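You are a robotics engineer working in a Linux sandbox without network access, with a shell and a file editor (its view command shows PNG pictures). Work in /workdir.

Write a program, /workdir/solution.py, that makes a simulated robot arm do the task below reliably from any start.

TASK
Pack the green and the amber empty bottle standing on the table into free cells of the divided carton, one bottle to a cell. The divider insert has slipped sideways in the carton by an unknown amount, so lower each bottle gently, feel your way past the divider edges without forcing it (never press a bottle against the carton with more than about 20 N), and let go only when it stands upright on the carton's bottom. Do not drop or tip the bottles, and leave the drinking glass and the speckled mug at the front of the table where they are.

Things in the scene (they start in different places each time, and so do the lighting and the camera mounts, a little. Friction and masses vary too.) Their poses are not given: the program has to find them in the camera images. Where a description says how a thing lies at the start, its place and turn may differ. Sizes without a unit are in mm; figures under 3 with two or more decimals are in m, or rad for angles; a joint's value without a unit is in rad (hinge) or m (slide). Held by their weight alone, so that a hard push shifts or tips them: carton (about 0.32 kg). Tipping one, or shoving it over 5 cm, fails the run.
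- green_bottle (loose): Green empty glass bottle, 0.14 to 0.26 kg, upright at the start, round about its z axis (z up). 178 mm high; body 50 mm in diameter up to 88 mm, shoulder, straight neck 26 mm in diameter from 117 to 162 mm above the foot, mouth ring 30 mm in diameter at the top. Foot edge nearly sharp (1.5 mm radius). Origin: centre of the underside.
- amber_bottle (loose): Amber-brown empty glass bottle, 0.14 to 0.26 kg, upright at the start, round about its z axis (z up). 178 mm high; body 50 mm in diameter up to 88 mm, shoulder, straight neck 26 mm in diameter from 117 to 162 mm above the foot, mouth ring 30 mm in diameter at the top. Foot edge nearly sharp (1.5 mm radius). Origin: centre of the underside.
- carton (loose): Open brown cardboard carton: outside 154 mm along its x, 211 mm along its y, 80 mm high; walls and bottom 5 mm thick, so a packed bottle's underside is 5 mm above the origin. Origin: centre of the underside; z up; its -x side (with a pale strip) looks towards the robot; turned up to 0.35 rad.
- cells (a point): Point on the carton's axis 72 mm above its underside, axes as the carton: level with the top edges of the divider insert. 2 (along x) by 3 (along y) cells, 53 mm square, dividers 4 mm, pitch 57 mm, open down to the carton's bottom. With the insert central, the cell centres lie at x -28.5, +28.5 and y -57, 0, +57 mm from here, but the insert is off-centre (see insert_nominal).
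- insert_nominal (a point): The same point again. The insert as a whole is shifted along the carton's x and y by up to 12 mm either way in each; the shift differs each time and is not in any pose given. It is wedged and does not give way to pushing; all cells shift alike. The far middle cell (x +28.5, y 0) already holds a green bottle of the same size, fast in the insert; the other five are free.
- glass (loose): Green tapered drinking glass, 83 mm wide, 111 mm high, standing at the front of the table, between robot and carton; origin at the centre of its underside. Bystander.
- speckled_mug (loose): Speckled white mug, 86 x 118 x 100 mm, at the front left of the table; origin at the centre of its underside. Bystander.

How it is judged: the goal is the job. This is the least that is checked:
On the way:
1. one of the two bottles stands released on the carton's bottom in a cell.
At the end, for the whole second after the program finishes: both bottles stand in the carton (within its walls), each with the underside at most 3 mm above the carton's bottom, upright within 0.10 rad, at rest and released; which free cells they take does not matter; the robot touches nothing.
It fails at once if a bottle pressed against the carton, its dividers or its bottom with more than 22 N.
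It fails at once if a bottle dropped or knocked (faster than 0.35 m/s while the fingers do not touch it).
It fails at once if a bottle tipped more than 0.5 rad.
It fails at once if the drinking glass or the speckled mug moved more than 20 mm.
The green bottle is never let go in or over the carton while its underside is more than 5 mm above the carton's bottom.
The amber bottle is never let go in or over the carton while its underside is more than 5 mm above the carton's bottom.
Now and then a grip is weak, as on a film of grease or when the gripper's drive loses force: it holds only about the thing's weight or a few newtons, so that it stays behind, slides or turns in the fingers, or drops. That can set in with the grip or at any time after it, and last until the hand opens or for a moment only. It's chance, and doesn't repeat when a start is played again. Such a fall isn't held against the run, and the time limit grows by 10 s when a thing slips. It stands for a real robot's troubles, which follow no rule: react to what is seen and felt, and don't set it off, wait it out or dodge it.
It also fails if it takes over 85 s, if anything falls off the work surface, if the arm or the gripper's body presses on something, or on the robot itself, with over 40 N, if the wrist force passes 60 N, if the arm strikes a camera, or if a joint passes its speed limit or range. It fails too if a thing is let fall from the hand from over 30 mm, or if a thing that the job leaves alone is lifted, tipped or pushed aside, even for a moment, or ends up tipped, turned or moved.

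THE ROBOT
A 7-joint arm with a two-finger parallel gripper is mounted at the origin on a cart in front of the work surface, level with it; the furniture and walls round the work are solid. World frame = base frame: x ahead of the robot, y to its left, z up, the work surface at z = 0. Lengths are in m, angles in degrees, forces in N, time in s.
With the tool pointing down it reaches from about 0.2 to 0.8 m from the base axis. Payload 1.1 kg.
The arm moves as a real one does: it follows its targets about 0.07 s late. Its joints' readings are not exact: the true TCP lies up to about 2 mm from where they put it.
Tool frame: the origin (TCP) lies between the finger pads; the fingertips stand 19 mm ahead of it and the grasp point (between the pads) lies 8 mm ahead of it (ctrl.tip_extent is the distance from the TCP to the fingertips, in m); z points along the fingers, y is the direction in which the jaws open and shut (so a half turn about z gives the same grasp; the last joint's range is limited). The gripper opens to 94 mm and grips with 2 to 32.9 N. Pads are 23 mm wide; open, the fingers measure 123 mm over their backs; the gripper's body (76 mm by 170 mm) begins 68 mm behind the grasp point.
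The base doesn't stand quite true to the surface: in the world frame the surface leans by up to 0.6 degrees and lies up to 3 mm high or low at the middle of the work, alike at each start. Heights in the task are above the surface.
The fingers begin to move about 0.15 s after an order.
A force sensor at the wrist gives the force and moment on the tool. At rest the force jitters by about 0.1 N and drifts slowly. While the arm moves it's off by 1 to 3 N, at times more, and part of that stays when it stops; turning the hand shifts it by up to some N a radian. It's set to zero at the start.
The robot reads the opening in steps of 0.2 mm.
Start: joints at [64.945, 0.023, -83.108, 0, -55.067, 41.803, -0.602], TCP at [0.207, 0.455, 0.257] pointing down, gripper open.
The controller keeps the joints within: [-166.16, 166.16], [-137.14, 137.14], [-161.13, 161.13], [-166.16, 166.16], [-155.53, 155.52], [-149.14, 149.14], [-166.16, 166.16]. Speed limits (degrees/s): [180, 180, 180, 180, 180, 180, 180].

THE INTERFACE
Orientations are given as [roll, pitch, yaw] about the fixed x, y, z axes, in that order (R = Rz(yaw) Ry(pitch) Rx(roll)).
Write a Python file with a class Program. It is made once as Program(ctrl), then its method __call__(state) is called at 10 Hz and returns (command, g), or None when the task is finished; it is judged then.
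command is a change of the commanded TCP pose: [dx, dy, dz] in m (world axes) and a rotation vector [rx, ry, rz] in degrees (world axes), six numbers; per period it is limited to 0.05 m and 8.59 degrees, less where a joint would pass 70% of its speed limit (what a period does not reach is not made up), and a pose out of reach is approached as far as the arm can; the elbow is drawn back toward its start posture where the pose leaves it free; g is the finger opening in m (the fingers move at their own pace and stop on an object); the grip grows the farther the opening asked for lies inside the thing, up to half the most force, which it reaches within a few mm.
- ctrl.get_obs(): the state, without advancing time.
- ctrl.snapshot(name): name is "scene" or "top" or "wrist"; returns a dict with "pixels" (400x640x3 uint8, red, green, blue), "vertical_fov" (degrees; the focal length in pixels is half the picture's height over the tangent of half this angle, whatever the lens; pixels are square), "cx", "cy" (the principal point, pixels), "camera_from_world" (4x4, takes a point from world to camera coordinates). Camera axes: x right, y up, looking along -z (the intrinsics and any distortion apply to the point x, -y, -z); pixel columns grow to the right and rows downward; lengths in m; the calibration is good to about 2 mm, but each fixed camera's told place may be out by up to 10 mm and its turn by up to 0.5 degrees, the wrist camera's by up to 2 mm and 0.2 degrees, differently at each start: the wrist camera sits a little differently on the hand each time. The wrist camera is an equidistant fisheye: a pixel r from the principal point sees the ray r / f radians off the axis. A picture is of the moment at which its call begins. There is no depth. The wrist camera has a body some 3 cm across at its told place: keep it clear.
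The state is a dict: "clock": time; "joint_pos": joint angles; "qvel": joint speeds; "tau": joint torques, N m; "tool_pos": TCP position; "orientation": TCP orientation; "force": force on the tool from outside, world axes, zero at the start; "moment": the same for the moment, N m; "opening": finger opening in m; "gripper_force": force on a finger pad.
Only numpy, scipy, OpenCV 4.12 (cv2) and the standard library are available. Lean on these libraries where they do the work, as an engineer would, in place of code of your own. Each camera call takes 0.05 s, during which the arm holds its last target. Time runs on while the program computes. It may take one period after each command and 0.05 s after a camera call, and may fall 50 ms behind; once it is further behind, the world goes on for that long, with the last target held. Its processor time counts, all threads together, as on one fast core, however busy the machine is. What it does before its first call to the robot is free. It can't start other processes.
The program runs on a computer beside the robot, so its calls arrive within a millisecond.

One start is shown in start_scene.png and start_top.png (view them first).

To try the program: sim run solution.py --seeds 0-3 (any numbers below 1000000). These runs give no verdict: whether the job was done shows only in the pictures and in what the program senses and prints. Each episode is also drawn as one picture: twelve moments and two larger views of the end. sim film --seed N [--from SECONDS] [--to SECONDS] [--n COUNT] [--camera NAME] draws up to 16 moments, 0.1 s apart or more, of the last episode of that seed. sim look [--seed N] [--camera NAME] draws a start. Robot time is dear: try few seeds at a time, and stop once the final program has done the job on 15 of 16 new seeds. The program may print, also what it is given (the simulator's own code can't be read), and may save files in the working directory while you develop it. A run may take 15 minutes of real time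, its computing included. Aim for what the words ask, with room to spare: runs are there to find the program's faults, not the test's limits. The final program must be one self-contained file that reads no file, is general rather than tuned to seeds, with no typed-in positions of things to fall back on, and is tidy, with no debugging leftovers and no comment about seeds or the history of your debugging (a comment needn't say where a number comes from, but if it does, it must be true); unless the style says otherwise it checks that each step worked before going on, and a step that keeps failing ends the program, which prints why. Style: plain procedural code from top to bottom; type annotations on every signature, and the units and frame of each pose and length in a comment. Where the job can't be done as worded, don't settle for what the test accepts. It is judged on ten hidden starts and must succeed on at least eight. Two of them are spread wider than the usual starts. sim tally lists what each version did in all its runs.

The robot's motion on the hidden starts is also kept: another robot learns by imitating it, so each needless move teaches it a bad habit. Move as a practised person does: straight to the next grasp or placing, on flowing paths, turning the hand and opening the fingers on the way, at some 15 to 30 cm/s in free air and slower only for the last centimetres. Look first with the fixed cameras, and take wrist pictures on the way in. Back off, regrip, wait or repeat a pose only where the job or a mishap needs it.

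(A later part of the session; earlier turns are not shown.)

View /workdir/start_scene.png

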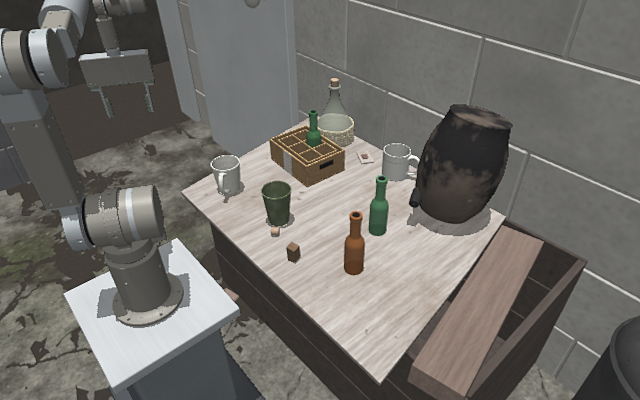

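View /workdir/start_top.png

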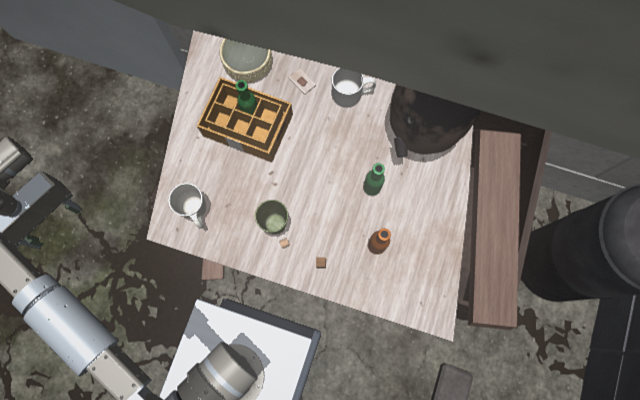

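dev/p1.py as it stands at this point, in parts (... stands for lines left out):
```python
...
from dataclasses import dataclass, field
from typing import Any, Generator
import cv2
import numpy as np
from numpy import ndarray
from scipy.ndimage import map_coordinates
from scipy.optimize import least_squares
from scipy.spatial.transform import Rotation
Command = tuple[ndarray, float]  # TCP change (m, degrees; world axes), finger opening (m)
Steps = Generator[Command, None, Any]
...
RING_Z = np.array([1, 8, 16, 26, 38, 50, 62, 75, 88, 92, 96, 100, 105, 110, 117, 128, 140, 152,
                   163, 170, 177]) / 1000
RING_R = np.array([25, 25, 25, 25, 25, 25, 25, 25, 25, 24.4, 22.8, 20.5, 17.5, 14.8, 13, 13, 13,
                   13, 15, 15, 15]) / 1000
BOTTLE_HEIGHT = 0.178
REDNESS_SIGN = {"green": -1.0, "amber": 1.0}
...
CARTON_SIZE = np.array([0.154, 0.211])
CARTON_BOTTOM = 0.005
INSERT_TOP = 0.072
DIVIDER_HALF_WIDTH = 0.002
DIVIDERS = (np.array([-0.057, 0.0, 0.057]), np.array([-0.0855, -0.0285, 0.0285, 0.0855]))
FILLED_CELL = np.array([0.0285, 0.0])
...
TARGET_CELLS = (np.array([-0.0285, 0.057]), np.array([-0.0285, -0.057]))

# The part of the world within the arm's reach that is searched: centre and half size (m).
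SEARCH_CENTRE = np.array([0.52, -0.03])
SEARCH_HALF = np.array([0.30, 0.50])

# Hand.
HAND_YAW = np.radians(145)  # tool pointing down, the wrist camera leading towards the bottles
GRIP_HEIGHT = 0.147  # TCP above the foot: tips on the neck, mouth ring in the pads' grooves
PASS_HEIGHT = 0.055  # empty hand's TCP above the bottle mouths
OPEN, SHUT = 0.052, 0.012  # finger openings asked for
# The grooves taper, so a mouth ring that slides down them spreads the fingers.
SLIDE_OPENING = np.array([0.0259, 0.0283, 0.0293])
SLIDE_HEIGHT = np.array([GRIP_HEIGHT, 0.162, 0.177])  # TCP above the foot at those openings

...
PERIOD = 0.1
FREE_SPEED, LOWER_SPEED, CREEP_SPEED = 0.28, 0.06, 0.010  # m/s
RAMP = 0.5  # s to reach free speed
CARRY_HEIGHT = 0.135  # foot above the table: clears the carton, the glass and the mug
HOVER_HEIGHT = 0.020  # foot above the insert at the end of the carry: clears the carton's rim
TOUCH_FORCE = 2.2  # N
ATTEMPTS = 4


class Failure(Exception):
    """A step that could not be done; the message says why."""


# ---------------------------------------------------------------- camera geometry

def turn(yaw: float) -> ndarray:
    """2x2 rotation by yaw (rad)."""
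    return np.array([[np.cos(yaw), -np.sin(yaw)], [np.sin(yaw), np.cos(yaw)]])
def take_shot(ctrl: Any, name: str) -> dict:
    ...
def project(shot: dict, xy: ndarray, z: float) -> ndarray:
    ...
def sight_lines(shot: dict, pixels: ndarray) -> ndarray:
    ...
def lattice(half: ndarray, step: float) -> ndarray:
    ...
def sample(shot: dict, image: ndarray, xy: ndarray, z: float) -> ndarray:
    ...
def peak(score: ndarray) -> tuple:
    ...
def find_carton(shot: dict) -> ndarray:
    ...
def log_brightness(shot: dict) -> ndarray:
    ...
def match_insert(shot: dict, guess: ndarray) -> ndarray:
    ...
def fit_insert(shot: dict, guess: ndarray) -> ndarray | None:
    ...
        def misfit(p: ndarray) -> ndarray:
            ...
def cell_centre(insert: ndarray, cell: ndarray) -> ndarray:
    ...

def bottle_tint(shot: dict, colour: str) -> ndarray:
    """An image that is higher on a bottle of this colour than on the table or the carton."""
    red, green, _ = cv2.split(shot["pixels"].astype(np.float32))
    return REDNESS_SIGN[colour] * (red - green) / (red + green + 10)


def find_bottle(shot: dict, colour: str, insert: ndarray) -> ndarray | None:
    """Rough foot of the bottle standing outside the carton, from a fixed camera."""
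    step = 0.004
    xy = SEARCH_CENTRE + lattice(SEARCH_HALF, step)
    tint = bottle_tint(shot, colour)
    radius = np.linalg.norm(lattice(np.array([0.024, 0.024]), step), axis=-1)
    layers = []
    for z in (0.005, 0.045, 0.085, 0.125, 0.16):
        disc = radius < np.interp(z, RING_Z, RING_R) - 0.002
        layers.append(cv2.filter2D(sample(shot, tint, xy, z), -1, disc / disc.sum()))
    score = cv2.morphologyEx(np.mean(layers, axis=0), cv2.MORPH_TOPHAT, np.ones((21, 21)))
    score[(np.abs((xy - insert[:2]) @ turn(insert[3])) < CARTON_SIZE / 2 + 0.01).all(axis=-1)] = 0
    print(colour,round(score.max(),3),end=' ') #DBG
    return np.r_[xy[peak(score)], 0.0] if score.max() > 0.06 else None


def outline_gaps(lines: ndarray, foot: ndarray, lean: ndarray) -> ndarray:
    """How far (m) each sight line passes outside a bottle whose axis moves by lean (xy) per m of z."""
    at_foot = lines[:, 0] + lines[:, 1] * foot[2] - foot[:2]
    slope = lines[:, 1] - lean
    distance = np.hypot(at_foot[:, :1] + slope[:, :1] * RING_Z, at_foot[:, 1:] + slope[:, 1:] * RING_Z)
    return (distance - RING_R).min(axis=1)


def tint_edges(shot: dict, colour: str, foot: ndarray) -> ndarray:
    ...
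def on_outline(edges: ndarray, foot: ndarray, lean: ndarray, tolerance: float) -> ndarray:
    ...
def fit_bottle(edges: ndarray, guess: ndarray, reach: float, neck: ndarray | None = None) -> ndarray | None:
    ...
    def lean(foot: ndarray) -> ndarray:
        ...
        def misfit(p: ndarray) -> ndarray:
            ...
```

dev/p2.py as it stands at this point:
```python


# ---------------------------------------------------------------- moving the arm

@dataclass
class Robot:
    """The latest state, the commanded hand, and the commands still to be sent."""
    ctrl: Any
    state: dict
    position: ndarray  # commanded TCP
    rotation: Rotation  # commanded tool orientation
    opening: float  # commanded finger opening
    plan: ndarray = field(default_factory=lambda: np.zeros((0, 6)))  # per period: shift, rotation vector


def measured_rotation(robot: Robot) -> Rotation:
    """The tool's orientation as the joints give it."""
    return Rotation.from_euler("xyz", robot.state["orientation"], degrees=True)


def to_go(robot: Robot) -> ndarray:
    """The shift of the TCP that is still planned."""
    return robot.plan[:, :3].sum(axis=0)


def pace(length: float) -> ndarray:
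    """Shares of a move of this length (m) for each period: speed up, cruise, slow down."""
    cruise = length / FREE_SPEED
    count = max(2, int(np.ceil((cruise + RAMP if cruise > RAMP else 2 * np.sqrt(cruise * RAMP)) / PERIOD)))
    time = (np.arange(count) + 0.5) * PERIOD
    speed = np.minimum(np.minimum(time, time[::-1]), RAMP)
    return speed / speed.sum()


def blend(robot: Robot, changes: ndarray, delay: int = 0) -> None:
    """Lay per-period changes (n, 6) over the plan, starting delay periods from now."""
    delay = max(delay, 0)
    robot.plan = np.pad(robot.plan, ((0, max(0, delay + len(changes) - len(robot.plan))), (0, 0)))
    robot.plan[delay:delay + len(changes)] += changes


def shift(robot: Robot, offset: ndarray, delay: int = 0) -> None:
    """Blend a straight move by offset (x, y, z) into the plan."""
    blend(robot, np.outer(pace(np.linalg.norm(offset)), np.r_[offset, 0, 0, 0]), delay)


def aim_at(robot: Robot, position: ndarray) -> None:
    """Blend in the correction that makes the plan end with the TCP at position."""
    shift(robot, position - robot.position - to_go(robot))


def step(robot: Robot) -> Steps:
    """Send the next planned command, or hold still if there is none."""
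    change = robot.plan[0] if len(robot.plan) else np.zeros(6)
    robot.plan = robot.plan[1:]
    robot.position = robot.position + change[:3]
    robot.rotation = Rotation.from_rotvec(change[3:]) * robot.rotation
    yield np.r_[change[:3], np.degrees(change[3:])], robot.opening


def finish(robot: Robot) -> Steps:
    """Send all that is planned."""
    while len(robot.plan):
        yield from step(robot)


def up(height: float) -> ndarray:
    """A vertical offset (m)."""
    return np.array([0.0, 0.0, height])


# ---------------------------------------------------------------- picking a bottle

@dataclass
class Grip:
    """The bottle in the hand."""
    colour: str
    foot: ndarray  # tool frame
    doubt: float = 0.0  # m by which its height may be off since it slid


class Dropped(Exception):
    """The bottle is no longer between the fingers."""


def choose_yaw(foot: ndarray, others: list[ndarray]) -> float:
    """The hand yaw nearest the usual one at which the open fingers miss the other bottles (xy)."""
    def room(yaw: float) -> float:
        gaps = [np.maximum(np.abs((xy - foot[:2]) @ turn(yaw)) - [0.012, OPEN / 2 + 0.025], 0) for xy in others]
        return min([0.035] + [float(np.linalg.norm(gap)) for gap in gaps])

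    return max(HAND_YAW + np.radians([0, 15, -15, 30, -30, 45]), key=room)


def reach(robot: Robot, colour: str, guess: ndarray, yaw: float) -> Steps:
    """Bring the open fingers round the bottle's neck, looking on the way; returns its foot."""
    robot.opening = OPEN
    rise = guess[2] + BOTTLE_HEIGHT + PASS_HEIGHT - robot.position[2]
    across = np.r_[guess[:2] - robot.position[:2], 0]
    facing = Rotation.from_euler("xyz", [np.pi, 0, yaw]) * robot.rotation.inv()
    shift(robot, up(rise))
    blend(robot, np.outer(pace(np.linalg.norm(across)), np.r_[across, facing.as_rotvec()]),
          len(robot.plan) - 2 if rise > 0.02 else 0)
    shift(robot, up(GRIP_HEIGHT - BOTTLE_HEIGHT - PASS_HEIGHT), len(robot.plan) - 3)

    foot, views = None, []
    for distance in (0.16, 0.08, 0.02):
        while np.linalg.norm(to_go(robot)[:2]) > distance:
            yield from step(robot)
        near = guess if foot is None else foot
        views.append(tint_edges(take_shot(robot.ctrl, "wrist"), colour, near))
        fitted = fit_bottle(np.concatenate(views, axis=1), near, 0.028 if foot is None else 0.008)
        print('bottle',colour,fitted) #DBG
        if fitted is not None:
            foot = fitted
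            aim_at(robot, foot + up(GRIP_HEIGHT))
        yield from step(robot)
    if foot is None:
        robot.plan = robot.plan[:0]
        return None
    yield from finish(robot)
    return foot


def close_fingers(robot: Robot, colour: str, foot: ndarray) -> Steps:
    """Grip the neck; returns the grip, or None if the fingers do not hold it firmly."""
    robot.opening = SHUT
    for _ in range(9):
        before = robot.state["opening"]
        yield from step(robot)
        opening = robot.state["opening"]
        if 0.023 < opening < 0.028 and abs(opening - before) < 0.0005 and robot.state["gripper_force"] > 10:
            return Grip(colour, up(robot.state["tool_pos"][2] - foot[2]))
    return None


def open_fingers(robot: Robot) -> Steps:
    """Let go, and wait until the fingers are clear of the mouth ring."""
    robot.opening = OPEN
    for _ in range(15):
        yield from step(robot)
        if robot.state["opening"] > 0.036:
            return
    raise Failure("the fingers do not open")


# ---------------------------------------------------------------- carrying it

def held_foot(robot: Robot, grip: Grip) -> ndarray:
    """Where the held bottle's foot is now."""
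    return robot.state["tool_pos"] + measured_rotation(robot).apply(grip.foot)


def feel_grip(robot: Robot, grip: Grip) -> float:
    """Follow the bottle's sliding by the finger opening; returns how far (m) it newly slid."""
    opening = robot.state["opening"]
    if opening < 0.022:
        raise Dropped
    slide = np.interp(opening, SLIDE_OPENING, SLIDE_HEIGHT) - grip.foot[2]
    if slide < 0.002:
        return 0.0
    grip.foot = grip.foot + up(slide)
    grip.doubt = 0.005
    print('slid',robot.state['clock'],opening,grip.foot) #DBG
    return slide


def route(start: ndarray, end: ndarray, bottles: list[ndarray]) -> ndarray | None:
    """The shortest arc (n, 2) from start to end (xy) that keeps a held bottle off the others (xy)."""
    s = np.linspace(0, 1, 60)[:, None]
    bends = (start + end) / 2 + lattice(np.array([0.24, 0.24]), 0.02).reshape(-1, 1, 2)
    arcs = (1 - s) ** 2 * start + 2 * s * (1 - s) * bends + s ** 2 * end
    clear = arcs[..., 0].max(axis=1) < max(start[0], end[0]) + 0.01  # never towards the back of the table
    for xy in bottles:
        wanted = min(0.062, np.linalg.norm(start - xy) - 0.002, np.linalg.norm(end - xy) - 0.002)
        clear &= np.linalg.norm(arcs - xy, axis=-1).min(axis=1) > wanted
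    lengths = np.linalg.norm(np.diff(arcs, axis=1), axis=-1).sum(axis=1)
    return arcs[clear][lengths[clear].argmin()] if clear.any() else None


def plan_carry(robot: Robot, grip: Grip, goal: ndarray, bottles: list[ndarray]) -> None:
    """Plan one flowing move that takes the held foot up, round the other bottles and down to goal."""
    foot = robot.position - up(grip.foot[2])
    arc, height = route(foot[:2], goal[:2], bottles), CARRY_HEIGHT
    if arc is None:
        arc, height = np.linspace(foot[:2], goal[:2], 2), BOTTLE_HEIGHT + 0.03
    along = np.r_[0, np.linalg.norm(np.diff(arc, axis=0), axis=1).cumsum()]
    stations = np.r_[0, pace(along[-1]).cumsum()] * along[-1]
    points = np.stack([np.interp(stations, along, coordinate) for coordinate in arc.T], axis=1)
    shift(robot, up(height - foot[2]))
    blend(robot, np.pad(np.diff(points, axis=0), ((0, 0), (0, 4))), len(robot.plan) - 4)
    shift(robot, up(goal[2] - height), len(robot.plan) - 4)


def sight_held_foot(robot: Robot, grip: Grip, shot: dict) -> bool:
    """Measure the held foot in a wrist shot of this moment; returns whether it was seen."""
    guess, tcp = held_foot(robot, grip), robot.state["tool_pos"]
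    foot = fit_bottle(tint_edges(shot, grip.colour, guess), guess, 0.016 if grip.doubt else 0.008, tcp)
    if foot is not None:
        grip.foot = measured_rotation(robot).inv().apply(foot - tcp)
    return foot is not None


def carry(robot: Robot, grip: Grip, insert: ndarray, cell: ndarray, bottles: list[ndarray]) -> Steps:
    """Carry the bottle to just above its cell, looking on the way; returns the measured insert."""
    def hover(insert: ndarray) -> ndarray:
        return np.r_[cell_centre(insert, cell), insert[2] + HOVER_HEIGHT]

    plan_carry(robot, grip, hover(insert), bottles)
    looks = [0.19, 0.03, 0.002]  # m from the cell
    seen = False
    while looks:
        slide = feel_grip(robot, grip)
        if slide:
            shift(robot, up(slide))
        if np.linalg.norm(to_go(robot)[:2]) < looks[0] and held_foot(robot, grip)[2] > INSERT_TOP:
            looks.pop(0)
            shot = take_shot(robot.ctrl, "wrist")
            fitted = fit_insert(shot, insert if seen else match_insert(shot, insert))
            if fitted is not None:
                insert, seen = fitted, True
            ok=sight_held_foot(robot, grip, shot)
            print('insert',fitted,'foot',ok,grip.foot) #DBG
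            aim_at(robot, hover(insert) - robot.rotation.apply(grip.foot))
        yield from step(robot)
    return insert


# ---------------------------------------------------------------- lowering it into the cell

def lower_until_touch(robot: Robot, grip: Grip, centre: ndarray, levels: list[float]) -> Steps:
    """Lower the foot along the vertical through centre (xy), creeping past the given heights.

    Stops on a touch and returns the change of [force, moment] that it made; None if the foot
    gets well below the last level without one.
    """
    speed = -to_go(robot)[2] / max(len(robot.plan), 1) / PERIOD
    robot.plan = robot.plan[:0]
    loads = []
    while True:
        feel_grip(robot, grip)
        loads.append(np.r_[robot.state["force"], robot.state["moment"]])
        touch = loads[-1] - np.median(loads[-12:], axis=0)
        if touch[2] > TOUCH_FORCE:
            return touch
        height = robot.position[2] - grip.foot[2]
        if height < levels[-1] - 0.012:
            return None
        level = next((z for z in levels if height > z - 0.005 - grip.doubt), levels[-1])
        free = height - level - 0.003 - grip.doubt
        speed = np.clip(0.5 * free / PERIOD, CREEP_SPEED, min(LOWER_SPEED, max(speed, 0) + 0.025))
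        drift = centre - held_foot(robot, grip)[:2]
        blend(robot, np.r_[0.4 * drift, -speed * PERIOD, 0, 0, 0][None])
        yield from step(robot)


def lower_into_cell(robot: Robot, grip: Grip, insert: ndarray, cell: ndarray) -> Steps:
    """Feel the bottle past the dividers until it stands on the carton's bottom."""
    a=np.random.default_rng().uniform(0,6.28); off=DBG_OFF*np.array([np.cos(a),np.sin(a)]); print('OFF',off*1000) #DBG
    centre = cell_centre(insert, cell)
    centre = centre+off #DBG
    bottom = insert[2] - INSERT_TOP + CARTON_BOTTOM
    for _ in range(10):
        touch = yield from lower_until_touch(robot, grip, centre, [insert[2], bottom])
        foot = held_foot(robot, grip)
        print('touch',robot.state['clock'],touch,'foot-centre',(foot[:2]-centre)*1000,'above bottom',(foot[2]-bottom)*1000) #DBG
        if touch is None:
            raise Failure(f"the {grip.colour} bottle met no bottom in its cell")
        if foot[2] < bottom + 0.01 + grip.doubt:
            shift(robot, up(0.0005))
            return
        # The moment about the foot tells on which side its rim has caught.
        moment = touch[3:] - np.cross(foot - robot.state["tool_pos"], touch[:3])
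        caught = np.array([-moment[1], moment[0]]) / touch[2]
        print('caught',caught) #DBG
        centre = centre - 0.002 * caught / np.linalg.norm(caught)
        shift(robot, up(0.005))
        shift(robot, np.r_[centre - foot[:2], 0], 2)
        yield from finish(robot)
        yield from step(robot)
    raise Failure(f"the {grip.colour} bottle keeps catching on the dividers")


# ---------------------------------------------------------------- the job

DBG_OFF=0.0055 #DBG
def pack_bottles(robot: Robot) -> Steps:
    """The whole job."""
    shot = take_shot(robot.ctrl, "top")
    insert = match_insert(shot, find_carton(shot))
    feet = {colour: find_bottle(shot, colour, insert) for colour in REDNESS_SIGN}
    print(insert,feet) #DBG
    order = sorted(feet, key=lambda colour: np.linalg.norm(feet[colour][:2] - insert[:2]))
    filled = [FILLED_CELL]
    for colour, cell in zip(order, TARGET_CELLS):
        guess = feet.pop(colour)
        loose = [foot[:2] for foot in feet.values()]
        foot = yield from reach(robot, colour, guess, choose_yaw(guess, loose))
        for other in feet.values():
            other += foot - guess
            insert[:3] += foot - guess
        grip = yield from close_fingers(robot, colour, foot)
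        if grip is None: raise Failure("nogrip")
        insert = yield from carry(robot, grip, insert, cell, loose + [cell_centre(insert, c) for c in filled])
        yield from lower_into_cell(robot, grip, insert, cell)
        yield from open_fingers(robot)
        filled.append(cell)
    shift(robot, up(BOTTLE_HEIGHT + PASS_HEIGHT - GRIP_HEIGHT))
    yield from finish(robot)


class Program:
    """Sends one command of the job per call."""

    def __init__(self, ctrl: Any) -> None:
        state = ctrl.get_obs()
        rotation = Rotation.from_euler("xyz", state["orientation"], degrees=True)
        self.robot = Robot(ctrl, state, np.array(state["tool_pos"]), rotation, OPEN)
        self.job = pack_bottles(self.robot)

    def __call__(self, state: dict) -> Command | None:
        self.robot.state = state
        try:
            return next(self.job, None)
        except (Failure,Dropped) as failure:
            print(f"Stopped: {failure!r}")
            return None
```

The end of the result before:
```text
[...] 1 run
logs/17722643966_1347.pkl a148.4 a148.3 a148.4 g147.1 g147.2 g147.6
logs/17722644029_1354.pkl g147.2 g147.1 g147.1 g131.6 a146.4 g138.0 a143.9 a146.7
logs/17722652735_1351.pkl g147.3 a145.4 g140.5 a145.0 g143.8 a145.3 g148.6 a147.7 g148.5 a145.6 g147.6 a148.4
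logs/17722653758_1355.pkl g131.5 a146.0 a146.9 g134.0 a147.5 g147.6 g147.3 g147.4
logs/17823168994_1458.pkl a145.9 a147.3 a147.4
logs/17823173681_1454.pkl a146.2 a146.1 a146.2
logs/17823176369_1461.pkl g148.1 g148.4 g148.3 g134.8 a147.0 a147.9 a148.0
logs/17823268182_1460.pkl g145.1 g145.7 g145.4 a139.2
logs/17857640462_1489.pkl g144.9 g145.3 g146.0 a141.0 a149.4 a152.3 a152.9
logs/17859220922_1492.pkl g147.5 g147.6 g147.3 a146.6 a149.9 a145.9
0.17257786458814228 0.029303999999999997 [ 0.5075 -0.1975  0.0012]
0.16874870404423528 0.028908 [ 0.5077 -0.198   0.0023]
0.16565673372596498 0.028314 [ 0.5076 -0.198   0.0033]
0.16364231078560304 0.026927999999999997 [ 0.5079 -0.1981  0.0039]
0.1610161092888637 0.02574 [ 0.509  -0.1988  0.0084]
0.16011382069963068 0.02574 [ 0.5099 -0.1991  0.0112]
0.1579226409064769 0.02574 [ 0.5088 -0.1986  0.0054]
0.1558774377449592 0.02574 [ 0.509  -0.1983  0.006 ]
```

```bash
cd /workdir; python3 - <<'E'
s=open('dev/p1.py').read()
i=s.index('GRIP_HEIGHT = 0.147'); j=s.index('\n\nclass Failure')
s=s[:i]+'''GRIP_HEIGHT = 0.150  # TCP above the foot: tips on the neck, mouth ring in the pads' grooves
PASS_HEIGHT = BOTTLE_HEIGHT + 0.055  # empty hand's TCP above the foot of a bottle it passes over
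OPEN, SHUT = 0.052, 0.012  # finger openings asked for
# The grooves narrow towards the tips. In a weak grip the bottle sinks until its mouth ring seats
# in them; if it sinks farther, the ring spreads the fingers. For each finger opening, the least
# and the most that the TCP can be above the foot:
SLIDE_OPENING = np.array([0.0260, 0.0269, 0.0283, 0.0289, 0.0293])
SLIDE_LEAST = np.array([0.140, 0.157, 0.160, 0.163, 0.166])
SLIDE_MOST = np.array([0.158, 0.162, 0.165, 0.169, 0.181])
SENSOR_BEHIND_TCP = 0.128  # the wrist moment is taken about this point of the tool's axis

# Motion.
PERIOD = 0.1
FREE_SPEED, LOWER_SPEED, CREEP_SPEED = 0.28, 0.07, 0.010  # m/s
RAMP = 0.5  # s to reach free speed
CARRY_HEIGHT = 0.135  # foot above the table: clears the carton, the glass and the mug
HOVER_HEIGHT = 0.024  # foot above the insert at the end of the carry: clears the carton's rim
TOUCH_FORCE = 2.4  # N, upward, that stops the lowering
RESTING_FORCE = 0.9  # N, upward, that shows that the bottle's weight is being carried
FIRM_GRIP = 6.0  # N on a pad
ATTEMPTS, FEELS = 4, 10  # grasps per bottle; touches on the dividers per grasp
'''+s[j:]
s=s.replace('''    print(colour,round(score.max(),3),end=' ') #DBG
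    return np.r_[xy[peak(score)], 0.0] if score.max() > 0.06 else None
''','''    if score.max() < 0.06:
        return None
    rough = np.r_[xy[peak(score)], 0.0]
    fitted = fit_bottle(tint_edges(shot, colour, rough), rough, 0.012)
    return rough if fitted is None else np.r_[fitted[:2], 0.0]
''').replace('"""Rough foot of the bottle standing outside','"""Foot of the bottle standing outside')
i=s.index('def find_bottle'); j=s.index('def outline_gaps')
s=s[:i]+s[j:]+'\n\n'+s[i:j].rstrip()+'\n'
s='\n'.join(l for l in s.split('\n') if '#DBG' not in l)
open('dev/p1.py','w').write(s)
E
cat > dev/p2.py <<'E'


# ---------------------------------------------------------------- moving the arm

@dataclass
class Robot:
    """The latest state, the commanded hand, and the commands still to be sent."""
    ctrl: Any
    state: dict
    position: ndarray  # commanded TCP
    rotation: Rotation  # commanded tool orientation
    opening: float  # commanded finger opening
    plan: ndarray = field(default_factory=lambda: np.zeros((0, 6)))  # per period: shift, rotation vector
    loads: list[ndarray] = field(default_factory=list)  # per period so far: wrist force and moment (N m)


def up(height: float) -> ndarray:
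    """A vertical offset (m)."""
    return np.array([0.0, 0.0, height])


def measured_rotation(state: dict) -> Rotation:
    """The tool's orientation as the joints give it."""
    return Rotation.from_euler("xyz", state["orientation"], degrees=True)


def to_go(robot: Robot) -> ndarray:
    """The shift of the TCP that is still planned."""
    return robot.plan[:, :3].sum(axis=0)


def pace(length: float, periods: int = 2) -> ndarray:
    """Shares of a move of this length (m), for at least so many periods: speed up, cruise, slow down."""
    cruise = length / FREE_SPEED
    duration = cruise + RAMP if cruise > RAMP else 2 * np.sqrt(cruise * RAMP)
    time = (np.arange(max(periods, int(np.ceil(duration / PERIOD)))) + 0.5) * PERIOD
    speed = np.minimum(np.minimum(time, time[::-1]), RAMP)
    return speed / speed.sum()


def blend(robot: Robot, changes: ndarray, delay: int = 0) -> None:
    """Lay per-period changes (n, 6) over the plan, starting delay periods from now."""
    delay = max(delay, 0)
    robot.plan = np.pad(robot.plan, ((0, max(0, delay + len(changes) - len(robot.plan))), (0, 0)))
    robot.plan[delay:delay + len(changes)] += changes


def shift(robot: Robot, offset: ndarray, delay: int = 0, periods: int = 2) -> None:
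    """Blend a straight move by offset (x, y, z) into the plan."""
    blend(robot, np.outer(pace(np.linalg.norm(offset), periods), np.r_[offset, 0, 0, 0]), delay)


def aim_at(robot: Robot, position: ndarray) -> None:
    """Bend the rest of the planned travel so that the TCP ends at position."""
    travelling = np.count_nonzero(robot.plan[:, :2].any(axis=1))
    shift(robot, position - robot.position - to_go(robot), periods=int(np.clip(travelling, 2, 6)))


def halt(robot: Robot) -> None:
    """Give up the plan; a fast move is braked over two periods."""
    robot.plan = robot.plan[:2] * np.array([[0.5], [0.2]])[:len(robot.plan)]


def step(robot: Robot, periods: int = 1) -> Steps:
    """Send the next planned commands; hold still where there are none."""
    for _ in range(periods):
        change = robot.plan[0] if len(robot.plan) else np.zeros(6)
        robot.plan = robot.plan[1:]
        robot.position = robot.position + change[:3]
        robot.rotation = Rotation.from_rotvec(change[3:]) * robot.rotation
        yield np.r_[change[:3], np.degrees(change[3:])], robot.opening
        robot.loads.append(np.r_[robot.state["force"], robot.state["moment"]])


def finish(robot: Robot) -> Steps:
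    """Send all that is planned."""
    yield from step(robot, len(robot.plan))


# ---------------------------------------------------------------- picking a bottle

@dataclass
class Grip:
    """The bottle in the hand."""
    colour: str
    foot: ndarray  # tool frame
    slack: float = 0.0  # m by which it may have sunk below that unnoticed


class Dropped(Exception):
    """The bottle is no longer between the fingers."""


def choose_yaw(foot: ndarray, others: list[ndarray]) -> float:
    """The hand yaw nearest the usual one at which the open fingers miss the other bottles (xy)."""
    def room(yaw: float) -> float:
        gaps = [np.abs((xy - foot[:2]) @ turn(yaw)) - [0.012, OPEN / 2 + 0.025] for xy in others]
        return min([0.035] + [float(np.linalg.norm(np.maximum(gap, 0))) for gap in gaps])

    return max(HAND_YAW + np.radians([0, 15, -15, 30, -30, 45]), key=room)


def reach(robot: Robot, colour: str, guess: ndarray, yaw: float) -> Steps:
    """Bring the open fingers round the bottle's neck, looking on the way.

    Returns the bottle's foot, or None, with the hand still above the bottles, if it is not seen.
    """
    robot.opening = OPEN
    rise = guess[2] + PASS_HEIGHT - robot.position[2]
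    across = np.r_[guess[:2] - robot.position[:2], 0]
    facing = (Rotation.from_euler("xyz", [np.pi, 0, yaw]) * robot.rotation.inv()).as_rotvec()
    shares = pace(max(np.linalg.norm(across), 0.25 * np.linalg.norm(facing)))
    shift(robot, up(rise), periods=2 if rise > 0 else len(shares))
    blend(robot, np.outer(shares, np.r_[across, facing]), len(robot.plan) - 2 if rise > 0.02 else 0)

    foot, views = None, []
    for distance in (0.16, 0.08, 0.02):
        while np.linalg.norm(to_go(robot)[:2]) > distance:
            yield from step(robot)
        near = guess if foot is None else foot
        views.append(tint_edges(take_shot(robot.ctrl, "wrist"), colour, near))
        fitted = fit_bottle(np.concatenate(views, axis=1), near, 0.028 if foot is None else 0.008)
        print('bottle',colour,fitted,guess) #DBG
        if fitted is not None:
            if foot is None:
                shift(robot, up(GRIP_HEIGHT - PASS_HEIGHT), len(robot.plan) - 3)
            foot = fitted
            aim_at(robot, foot + up(GRIP_HEIGHT))
        yield from step(robot)
    yield from finish(robot)
    return foot


def close_fingers(robot: Robot, colour: str, foot: ndarray) -> Steps:
    """Grip the neck; returns the grip, or None if the fingers do not hold it firmly."""
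    robot.opening = SHUT
    for _ in range(8):
        before = robot.state["opening"]
        yield from step(robot)
        opening = robot.state["opening"]
        on_neck = 0.023 < opening < 0.028 and abs(opening - before) < 0.0005
        if on_neck and robot.state["gripper_force"] > FIRM_GRIP:
            return Grip(colour, up(robot.state["tool_pos"][2] - foot[2]))
    return None


def open_fingers(robot: Robot) -> Steps:
    """Let go, and wait until the fingers are clear of the mouth ring."""
    robot.opening = OPEN
    for _ in range(15):
        yield from step(robot)
        if robot.state["opening"] > 0.036:
            return
    raise Failure("the fingers do not open")


# ---------------------------------------------------------------- carrying it

def held_foot(robot: Robot, grip: Grip) -> ndarray:
    """Where the held bottle's foot is now."""
    return robot.state["tool_pos"] + measured_rotation(robot.state).apply(grip.foot)


def feel_grip(robot: Robot, grip: Grip) -> float:
    """Follow the bottle's sliding by the finger opening; returns how far (m) it newly sank."""
    opening = robot.state["opening"]
    if opening < 0.022:
        raise Dropped
    sunk = max(0.0, np.interp(opening, SLIDE_OPENING, SLIDE_LEAST) - grip.foot[2])
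    grip.foot = grip.foot + up(sunk)
    grip.slack = max(grip.slack, np.interp(opening, SLIDE_OPENING, SLIDE_MOST) - grip.foot[2])
    if sunk: print('sunk',robot.state['clock'],opening,grip) #DBG
    return sunk


def route(start: ndarray, end: ndarray, bottles: list[ndarray]) -> ndarray | None:
    """The shortest arc (n, 2) from start to end (xy) that keeps a held bottle off the others (xy)."""
    s = np.linspace(0, 1, 60)[:, None]
    bends = (start + end) / 2 + lattice(np.array([0.24, 0.24]), 0.02).reshape(-1, 1, 2)
    arcs = (1 - s) ** 2 * start + 2 * s * (1 - s) * bends + s ** 2 * end
    clear = arcs[..., 0].max(axis=1) < max(start[0], end[0]) + 0.01  # never towards the back of the table
    for xy in bottles:
        wanted = min(0.065, np.linalg.norm(start - xy) - 0.002, np.linalg.norm(end - xy) - 0.002)
        clear &= np.linalg.norm(arcs - xy, axis=-1).min(axis=1) > wanted
    lengths = np.linalg.norm(np.diff(arcs, axis=1), axis=-1).sum(axis=1)
    return arcs[clear][lengths[clear].argmin()] if clear.any() else None


def plan_carry(robot: Robot, grip: Grip, goal: ndarray, bottles: list[ndarray]) -> None:
    """Plan one flowing move that takes the held foot up, round the other bottles and down to goal."""
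    foot = robot.position - up(grip.foot[2])
    arc, height = route(foot[:2], goal[:2], bottles), foot[2] + CARRY_HEIGHT
    if arc is None:
        arc, height = np.linspace(foot[:2], goal[:2], 2), foot[2] + BOTTLE_HEIGHT + 0.04
    along = np.r_[0, np.linalg.norm(np.diff(arc, axis=0), axis=1).cumsum()]
    stations = np.r_[0, pace(along[-1]).cumsum()] * along[-1]
    points = np.stack([np.interp(stations, along, coordinate) for coordinate in arc.T], axis=1)
    shift(robot, up(height - foot[2]))
    blend(robot, np.pad(np.diff(points, axis=0), ((0, 0), (0, 4))), len(robot.plan) - 4)
    shift(robot, up(goal[2] - height), len(robot.plan) - 4)


def sight(robot: Robot, grip: Grip, guess: ndarray) -> ndarray | None:
    """Measure the held foot and the insert in one wrist picture, so that the camera's errors cancel.

    Updates the grip and returns the insert, or None if the insert is not seen.
    """
    shot = take_shot(robot.ctrl, "wrist")
    expected, tcp = held_foot(robot, grip), robot.state["tool_pos"]
    foot = fit_bottle(tint_edges(shot, grip.colour, expected), expected, 0.016, tcp)
    if foot is not None:
        grip.foot[:2] = measured_rotation(robot.state).inv().apply(foot - tcp)[:2]
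    insert = fit_insert(shot, match_insert(shot, guess))
    print('insert',insert,'foot',foot is not None,grip.foot*1000, 'guess',guess) #DBG
    return insert


def carry(robot: Robot, grip: Grip, guess: ndarray, cell: ndarray, bottles: list[ndarray]) -> Steps:
    """Carry the bottle to just above its cell, looking on the way; returns the measured insert.

    Returns None, with the move halted, if the grip gives way while the bottle is being lifted.
    """
    def hover(insert: ndarray) -> ndarray:
        return np.r_[cell_centre(insert, cell), insert[2] + HOVER_HEIGHT]

    start, insert = robot.position, None
    plan_carry(robot, grip, hover(guess), bottles)
    looks = [0.19, 0.03, 0.002]  # m from the cell
    while looks:
        sunk = feel_grip(robot, grip)
        failing = robot.state["gripper_force"] < FIRM_GRIP or robot.state["opening"] > SLIDE_OPENING[2]
        if failing and np.linalg.norm(robot.position[:2] - start[:2]) < 0.002:
            halt(robot)
            return None
        if sunk:
            shift(robot, up(sunk))
        if np.linalg.norm(to_go(robot)[:2]) < looks[0] and held_foot(robot, grip)[2] > INSERT_TOP:
            looks.pop(0)
            seen = sight(robot, grip, guess)
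            insert = insert if seen is None else seen
            if insert is not None:
                aim_at(robot, hover(insert) - robot.rotation.apply(grip.foot))
        yield from step(robot)
    if insert is None:
        raise Failure("the wrist camera does not find the carton's dividers")
    return insert


# ---------------------------------------------------------------- lowering it

def lower(robot: Robot, grip: Grip, levels: list[float], creep: float) -> Steps:
    """Lower the bottle, at the speed creep (m/s) wherever its foot may meet one of the levels (z).

    Stops on a touch or just below the last level, and returns the change of the wrist's
    [force, moment] since the bottle hung free, measured at rest.
    """
    speed = -robot.plan[0, 2] / PERIOD if len(robot.plan) else 0.0
    robot.plan[:, 2] = 0
    hanging = robot.loads[-12:]
    while True:
        feel_grip(robot, grip)
        free_load = np.median(hanging[-12:], axis=0)
        force = (robot.loads[-1] - free_load)[:3]
        height = robot.position[2] - grip.foot[2]
        at_end = height < levels[-1] - 0.006
        # Rubbing along a divider also pushes upward, but in step with a sideways force.
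        if at_end or force[2] > TOUCH_FORCE + min(0.6 * np.hypot(*force[:2]), 2.0):
            yield from step(robot, 2)
            touch = np.mean(robot.loads[-2:], axis=0) - free_load
            if at_end or touch[2] > 2 * RESTING_FORCE:
                return touch
            speed = 0.0
        level = next((z for z in levels if height > z - 0.004), levels[-1])
        clear = height - level - grip.slack - 0.002
        if clear > 0:
            hanging.append(robot.loads[-1])
        speed = max(creep, min(0.5 * clear / PERIOD, LOWER_SPEED, speed + 0.03))
        blend(robot, np.r_[up(-speed * PERIOD), 0, 0, 0][None])
        yield from step(robot)


def way_off_divider(touch: ndarray, grip: Grip) -> ndarray:
    """Unit xy direction away from what the foot's rim has caught on, from the touch's [force, moment]."""
    moment = touch[3:] - np.cross(up(-grip.foot[2] - SENSOR_BEHIND_TCP), touch[:3])  # about the foot
    away = np.array([moment[1], -moment[0]]) / RING_R[0] + touch[:2]
    return away / (np.linalg.norm(away) + 1e-9)


def lower_into_cell(robot: Robot, grip: Grip, insert: ndarray, cell: ndarray) -> Steps:
    """Feel the bottle past the dividers until it stands on the carton's bottom."""
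    bottom = insert[2] - INSERT_TOP + CARTON_BOTTOM
    nudge = np.zeros(2)
    for feel in range(FEELS):
        touch = yield from lower(robot, grip, [insert[2], bottom], CREEP_SPEED * (0.6 if feel else 1))
        print('touch',robot.state['clock'],touch,'foot-centre',(held_foot(robot, grip)[:2]-cell_centre(insert, cell))*1000,'above bottom %.1f'%((held_foot(robot, grip)[2]-bottom)*1000), way_off_divider(touch, grip)) #DBG
        if held_foot(robot, grip)[2] < bottom + grip.slack + 0.004:
            if touch[2] < RESTING_FORCE:
                raise Failure(f"the {grip.colour} bottle meets no bottom in its cell")
            return
        shift(robot, up(0.005))
        yield from step(robot, 2)
        seen = sight(robot, grip, insert)
        insert = insert if seen is None else seen
        nudge += 0.0015 * way_off_divider(touch, grip)
        aim = cell_centre(insert, cell) + nudge
        aim_at(robot, np.r_[aim - robot.rotation.apply(grip.foot)[:2], robot.position[2]])
        yield from step(robot, 7)  # the joints are slow to follow so small a move
    raise Failure(f"the {grip.colour} bottle keeps catching on the dividers")


def put_back(robot: Robot, grip: Grip, foot: ndarray) -> Steps:
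    """Stand the bottle down again where it was picked."""
    yield from finish(robot)
    aim_at(robot, np.r_[foot[:2], robot.position[2]])
    yield from lower(robot, grip, [foot[2]], CREEP_SPEED)


# ---------------------------------------------------------------- the job

def find_again(robot: Robot, colour: str, table: float, insert: ndarray) -> ndarray:
    """Foot of a bottle that has left the fingers: below the hand, or else wherever a fixed camera sees it."""
    below = np.r_[robot.position[:2], table]
    foot = fit_bottle(tint_edges(take_shot(robot.ctrl, "wrist"), colour, below), below, 0.028)
    for camera in ("scene", "top"):
        if foot is None:
            foot = find_bottle(take_shot(robot.ctrl, camera), colour, insert)
    if foot is None:
        raise Failure(f"the {colour} bottle is no longer seen standing anywhere")
    return foot


def pack_bottle(robot: Robot, colour: str, feet: dict[str, ndarray], insert: ndarray, cell: ndarray,
                filled: list[ndarray]) -> Steps:
    """Put one of the loose bottles (feet) into its cell and let go; returns the measured insert."""
    guess = feet.pop(colour)
    first_look = len(filled) == 1
    for _ in range(ATTEMPTS):
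        loose = [foot[:2] for foot in feet.values()]
        foot = yield from reach(robot, colour, guess, choose_yaw(guess, loose))
        if foot is None:
            guess = find_again(robot, colour, guess[2], insert)
            continue
        if first_look:  # the top camera's error is much the same for all that it found
            first_look = False
            insert = insert + np.r_[foot - guess, 0]
            for other in feet.values():
                other += foot - guess
        guess = foot
        grip = yield from close_fingers(robot, colour, foot)
        try:
            if grip is not None:
                seen = yield from carry(robot, grip, insert, cell, loose + [cell_centre(insert, c) for c in filled])
                if seen is not None:
                    insert = seen
                    yield from lower_into_cell(robot, grip, insert, cell)
                    yield from open_fingers(robot)
                    return insert
                yield from put_back(robot, grip, foot)
            print(f"The grip on the {colour} bottle is weak; gripping again.")
            yield from open_fingers(robot)
        except Dropped:
            print(f"The {colour} bottle slipped out of the fingers.")
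            halt(robot)
            yield from open_fingers(robot)
            aim_at(robot, np.r_[robot.position[:2], foot[2] + PASS_HEIGHT])
            yield from finish(robot)
            guess = find_again(robot, colour, foot[2], insert)
            if np.linalg.norm(guess[:2] - cell_centre(insert, cell)) < 0.008:
                return insert
    raise Failure(f"the {colour} bottle could not be gripped and carried in {ATTEMPTS} attempts")


def pack_bottles(robot: Robot) -> Steps:
    """The whole job: the bottle nearer the carton goes first, into the farther cell."""
    shot = take_shot(robot.ctrl, "top")
    insert = match_insert(shot, find_carton(shot))
    feet = {}
    for colour in REDNESS_SIGN:
        feet[colour] = find_bottle(shot, colour, insert)
        if feet[colour] is None:
            feet[colour] = find_bottle(take_shot(robot.ctrl, "scene"), colour, insert)
        if feet[colour] is None:
            raise Failure(f"no fixed camera sees the {colour} bottle")

    order = sorted(feet, key=lambda colour: np.linalg.norm(feet[colour][:2] - insert[:2]))
    filled = [FILLED_CELL]
    for colour, cell in zip(order, TARGET_CELLS):
        insert = yield from pack_bottle(robot, colour, feet, insert, cell, filled)
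        filled.append(cell)
    aim_at(robot, np.r_[robot.position[:2], insert[2] - INSERT_TOP + PASS_HEIGHT])
    yield from finish(robot)
    print("Both bottles stand in the carton.")


class Program:
    """Sends one command of the job per call."""

    def __init__(self, ctrl: Any) -> None:
        state = ctrl.get_obs()
        self.robot = Robot(ctrl, state, np.array(state["tool_pos"]), measured_rotation(state), OPEN)
        self.job = pack_bottles(self.robot)

    def __call__(self, state: dict) -> Command | None:
        self.robot.state = state
        try:
            return next(self.job, None)
        except Failure as failure:
            print(f"Stopped: {failure}.")
            return None
E
cat > dev/off.py <<'E'

_fi=fit_insert; _a=np.random.default_rng().uniform(0,6.28); _off=0.005*np.array([np.cos(_a),np.sin(_a),0,0]); print('OFF',_off*1000)
def fit_insert(s,g):
    r=_fi(s,g); return None if r is None else r+_off
E
cat dev/p1.py dev/p2.py dev/wrap.py dev/off.py > dev/run.py; sim run dev/run.py --seeds 4,5,7,10 | grep -v -e '^    insert' -e drawn
```

```text
seed 4: ran (47.49 s, 0.14 s of it while the program computed)
  peaks (forces smoothed over 0.04 s; joint_speed as a share of its limit): {'wrist_N': 13.62, 'joint_speed': 0.2}
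  printed:
    OFF [ 0.2564 -4.9934  0.      0.    ]
    /workdir/logs/18324083681_1700.pkl
    bottle amber [ 0.5377 -0.0456  0.0006] [ 0.52  -0.046  0.   ]
    bottle amber [ 0.5375 -0.0453  0.0014] [ 0.52  -0.046  0.   ]
    bottle amber [ 0.5374 -0.0454  0.0012] [ 0.52  -0.046  0.   ]
    touch 8.3917 [-0.2217  0.7278  6.2551 -0.0472  0.2292 -0.0121] foot-centre [1.2688 0.4117] above bottom 67.8 [0.5167 0.8562]
    touch 10.6417 [-1.455   0.4054  6.5928  0.2165  0.2195  0.0084] foot-centre [2.3827 2.0451] above bottom 67.1 [-0.922  -0.3871]
    touch 12.7917 [ 0.4263  0.3756  4.1105 -0.2029  0.2709 -0.0227] foot-centre [0.0541 0.9776] above bottom 67.4 [0.7841 0.6207]
    touch 14.8417 [-1.5672 -0.2002  5.3269  0.1731  0.2949  0.0085] foot-centre [3.6631 3.473 ] above bottom 67.0 [-0.612  -0.7909]
    touch 16.4917 [-1.2386 -0.2829  4.4971 -0.0676  0.1898 -0.0015] foot-centre [3.798 4.198] above bottom 66.4 [-0.9952 -0.0979]
    touch 18.7417 [-0.2412 -1.0724  4.0236 -0.544   0.4772 -0.0489] foot-centre [-1.7005  1.2746] above bottom 67.5 [0.8797 0.4755]
    touch 20.6917 [-0.8656  1.5446  6.529   0.3858  0.1217  0.0322] foot-centre [2.758  2.4934] above bottom 67.3 [-0.8613  0.5081]
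    touch 22.2417 [-0.4754  0.289   4.0995  0.0584  0.1235 -0.0041] foot-centre [3.5154 3.3419] above bottom 66.8 [-0.5793  0.8151]
    touch 24.6917 [-1.001  -1.8948  4.6837 -0.7815  0.4464 -0.0629] foot-centre [-1.6121  3.3754] above bottom 66.8 [0.5686 0.8226]
    touch 29.6417 [-1.5728 -1.0413  8.9891 -0.2635  0.3943 -0.0043] foot-centre [-0.8666  5.1669] above bottom 1.6 [-0.8451 -0.5345]
    bottle green [ 0.4766 -0.3869 -0.001 ] [ 0.4774 -0.3814  0.0012]
    bottle green [ 0.477  -0.386   0.0005] [ 0.4774 -0.3814  0.0012]
    bottle green [ 0.477  -0.386   0.0006] [ 0.4774 -0.3814  0.0012]
    touch 39.8417 [-0.6507 -0.5158  6.1185 -0.3526  0.3424 -0.0098] foot-centre [0.6211 0.4712] above bottom 66.6 [0.5945 0.8041]
    touch 45.0917 [-2.4007  0.4461  8.7233 -0.0394  0.5261 -0.0015] foot-centre [1.7449 1.6925] above bottom 1.4 [-0.7575  0.6529]
    Both bottles stand in the carton.
seed 5: ran (22.59 s, 0.14 s of it while the program computed)
  peaks (forces smoothed over 0.04 s; joint_speed as a share of its limit): {'wrist_N': 12.69, 'joint_speed': 0.26}
  printed:
    OFF [-4.9998 -0.047   0.      0.    ]
    /workdir/logs/18324051670_1704.pkl
    bottle amber [ 0.4374 -0.2524  0.0003] [ 0.42  -0.246  0.   ]
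    bottle amber [ 0.4374 -0.2515  0.0017] [ 0.42  -0.246  0.   ]
    bottle amber [ 0.4374 -0.2515  0.0017] [ 0.42  -0.246  0.   ]
    touch 7.9917 [-1.5839 -0.0003 10.7096 -0.0646  0.5778 -0.0075] foot-centre [0.4034 2.0897] above bottom 82.8 [0.8322 0.5544]
    touch 9.5417 [ 0.011  -1.3164 12.1706 -0.3828  0.1799  0.0164] foot-centre [5.6979 1.6755] above bottom 82.7 [ 0.9958 -0.092 ]
    touch 10.7917 [ 0.0093 -0.2879  7.366  -0.1135  0.1526  0.0035] foot-centre [4.727  1.4261] above bottom 82.9 [0.9863 0.1652]
    touch 12.2417 [-0.5687 -0.401  10.483  -0.1917  0.2166 -0.0039] foot-centre [8.2181 2.2876] above bottom 83.0 [0.5316 0.847 ]
    touch 13.4917 [-1.0433 -0.6129  5.646  -0.132   0.3399 -0.0039] foot-centre [5.9966 2.9483] above bottom 82.9 [ 0.3923 -0.9198]
    touch 14.8417 [-2.0808 -0.1697 12.9433 -0.1077  0.4305 -0.008 ] foot-centre [5.7139 1.0157] above bottom 83.0 [-0.9632  0.2686]
    touch 16.2917 [ 0.138  -0.9959 10.8322 -0.3201  0.1689 -0.0025] foot-centre [8.4015 2.3741] above bottom 82.8 [0.9965 0.0836]
    touch 17.5417 [-0.5112  0.1307  7.0167 -0.1276  0.189   0.0059] foot-centre [6.7955 1.736 ] above bottom 82.7 [0.1979 0.9802]
    touch 19.0917 [-0.4989 -1.3768 12.4634 -0.3858  0.231   0.0098] foot-centre [10.4321  4.2833] above bottom 82.8 [ 0.9263 -0.3767]
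    touch 20.3417 [-1.1586  0.5148  7.1414  0.1939  0.1041 -0.0101] foot-centre [9.8004 2.6065] above bottom 82.8 [-0.9887 -0.1497]
    Stopped: the amber bottle keeps catching on the dividers.
seed 7: stopped at 18.07 s: the force at the wrist passed 60 N (18.07 s, 0.13 s of it while the program computed)
  peaks (forces smoothed over 0.04 s; joint_speed as a share of its limit): {'wrist_N': 60.55, 'joint_speed': 0.25}
  printed:
    OFF [ 3.805  -3.2437  0.      0.    ]
    /workdir/logs/18324050419_1706.pkl
    bottle green [ 0.4526 -0.1643  0.0022] [ 0.444 -0.162  0.   ]
    bottle green [ 0.4526 -0.1634  0.0034] [ 0.444 -0.162  0.   ]
    bottle green [ 0.4525 -0.1636  0.0031] [ 0.444 -0.162  0.   ]
    touch 8.7833 [-0.2837  0.1133  2.2291  0.0414  0.0112  0.0029] foot-centre [0.25   0.5354] above bottom 65.5 [-0.9957 -0.093 ]
    touch 11.4333 [-4.3012  0.2461 31.9273 -0.0669  1.0226 -0.0266] foot-centre [4.3496 2.331 ] above bottom 56.1 [-0.8946  0.4469]
    touch 12.7833 [-1.5588  0.2067 11.015  -0.2002  0.3991 -0.0123] foot-centre [3.3145 2.6104] above bottom 54.9 [-0.2717  0.9624]
    touch 14.1333 [-1.1717 -0.2013  2.8209  0.0558  0.0284 -0.0092] foot-centre [3.6917 3.3654] above bottom 51.6 [-0.9417 -0.3364]
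    touch 15.5833 [-3.9393  2.2257 13.2703  0.4948  0.7901  0.0258] foot-centre [3.8076 6.0733] above bottom 43.7 [-0.9133  0.4072]
    touch 16.9333 [-2.3009  0.2756 10.9675  0.072   0.5699 -0.0051] foot-centre [4.5245 7.6363] above bottom 41.8 [-0.9959  0.0901]
seed 10: ran (29.67 s, 0.12 s of it while the program computed)
  peaks (forces smoothed over 0.04 s; joint_speed as a share of its limit): {'wrist_N': 6.96, 'joint_speed': 0.23}
  printed:
    OFF [-3.034   3.9743  0.      0.    ]
    /workdir/logs/18324067704_1710.pkl
    bottle green [ 0.4352 -0.069   0.002 ] [ 0.432 -0.07   0.   ]
    bottle green [ 0.4353 -0.0692  0.0017] [ 0.432 -0.07   0.   ]
    bottle green [ 0.4354 -0.0691  0.0017] [ 0.432 -0.07   0.   ]
    touch 10.475 [-1.3803 -2.218   7.0013 -0.5159  0.4168  0.0081] foot-centre [0.978  0.8678] above bottom 1.2 [-0.017  -0.9999]
    bottle amber [ 0.4085 -0.3423  0.0007] [ 0.4092 -0.3393  0.0017]
    bottle amber [ 0.4086 -0.3421  0.001 ] [ 0.4092 -0.3393  0.0017]
    bottle amber [ 0.4086 -0.3421  0.001 ] [ 0.4092 -0.3393  0.0017]
    touch 18.575 [ 0.0697 -0.6504  5.0856 -0.1704  0.053   0.0068] foot-centre [1.2808 0.3756] above bottom 75.7 [ 0.9394 -0.3429]
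    touch 21.825 [-0.046  -1.1144  5.1487 -0.2045  0.0201  0.013 ] foot-centre [ 2.5057 -0.5904] above bottom 67.8 [ 0.0454 -0.999 ]
    touch 27.275 [-2.0406 -2.1347  7.7732 -0.5369  0.4095 -0.0045] foot-centre [ 2.6757 -1.9779] above bottom 0.9 [-0.8839 -0.4678]
    Both bottles stand in the carton.
4 run
```

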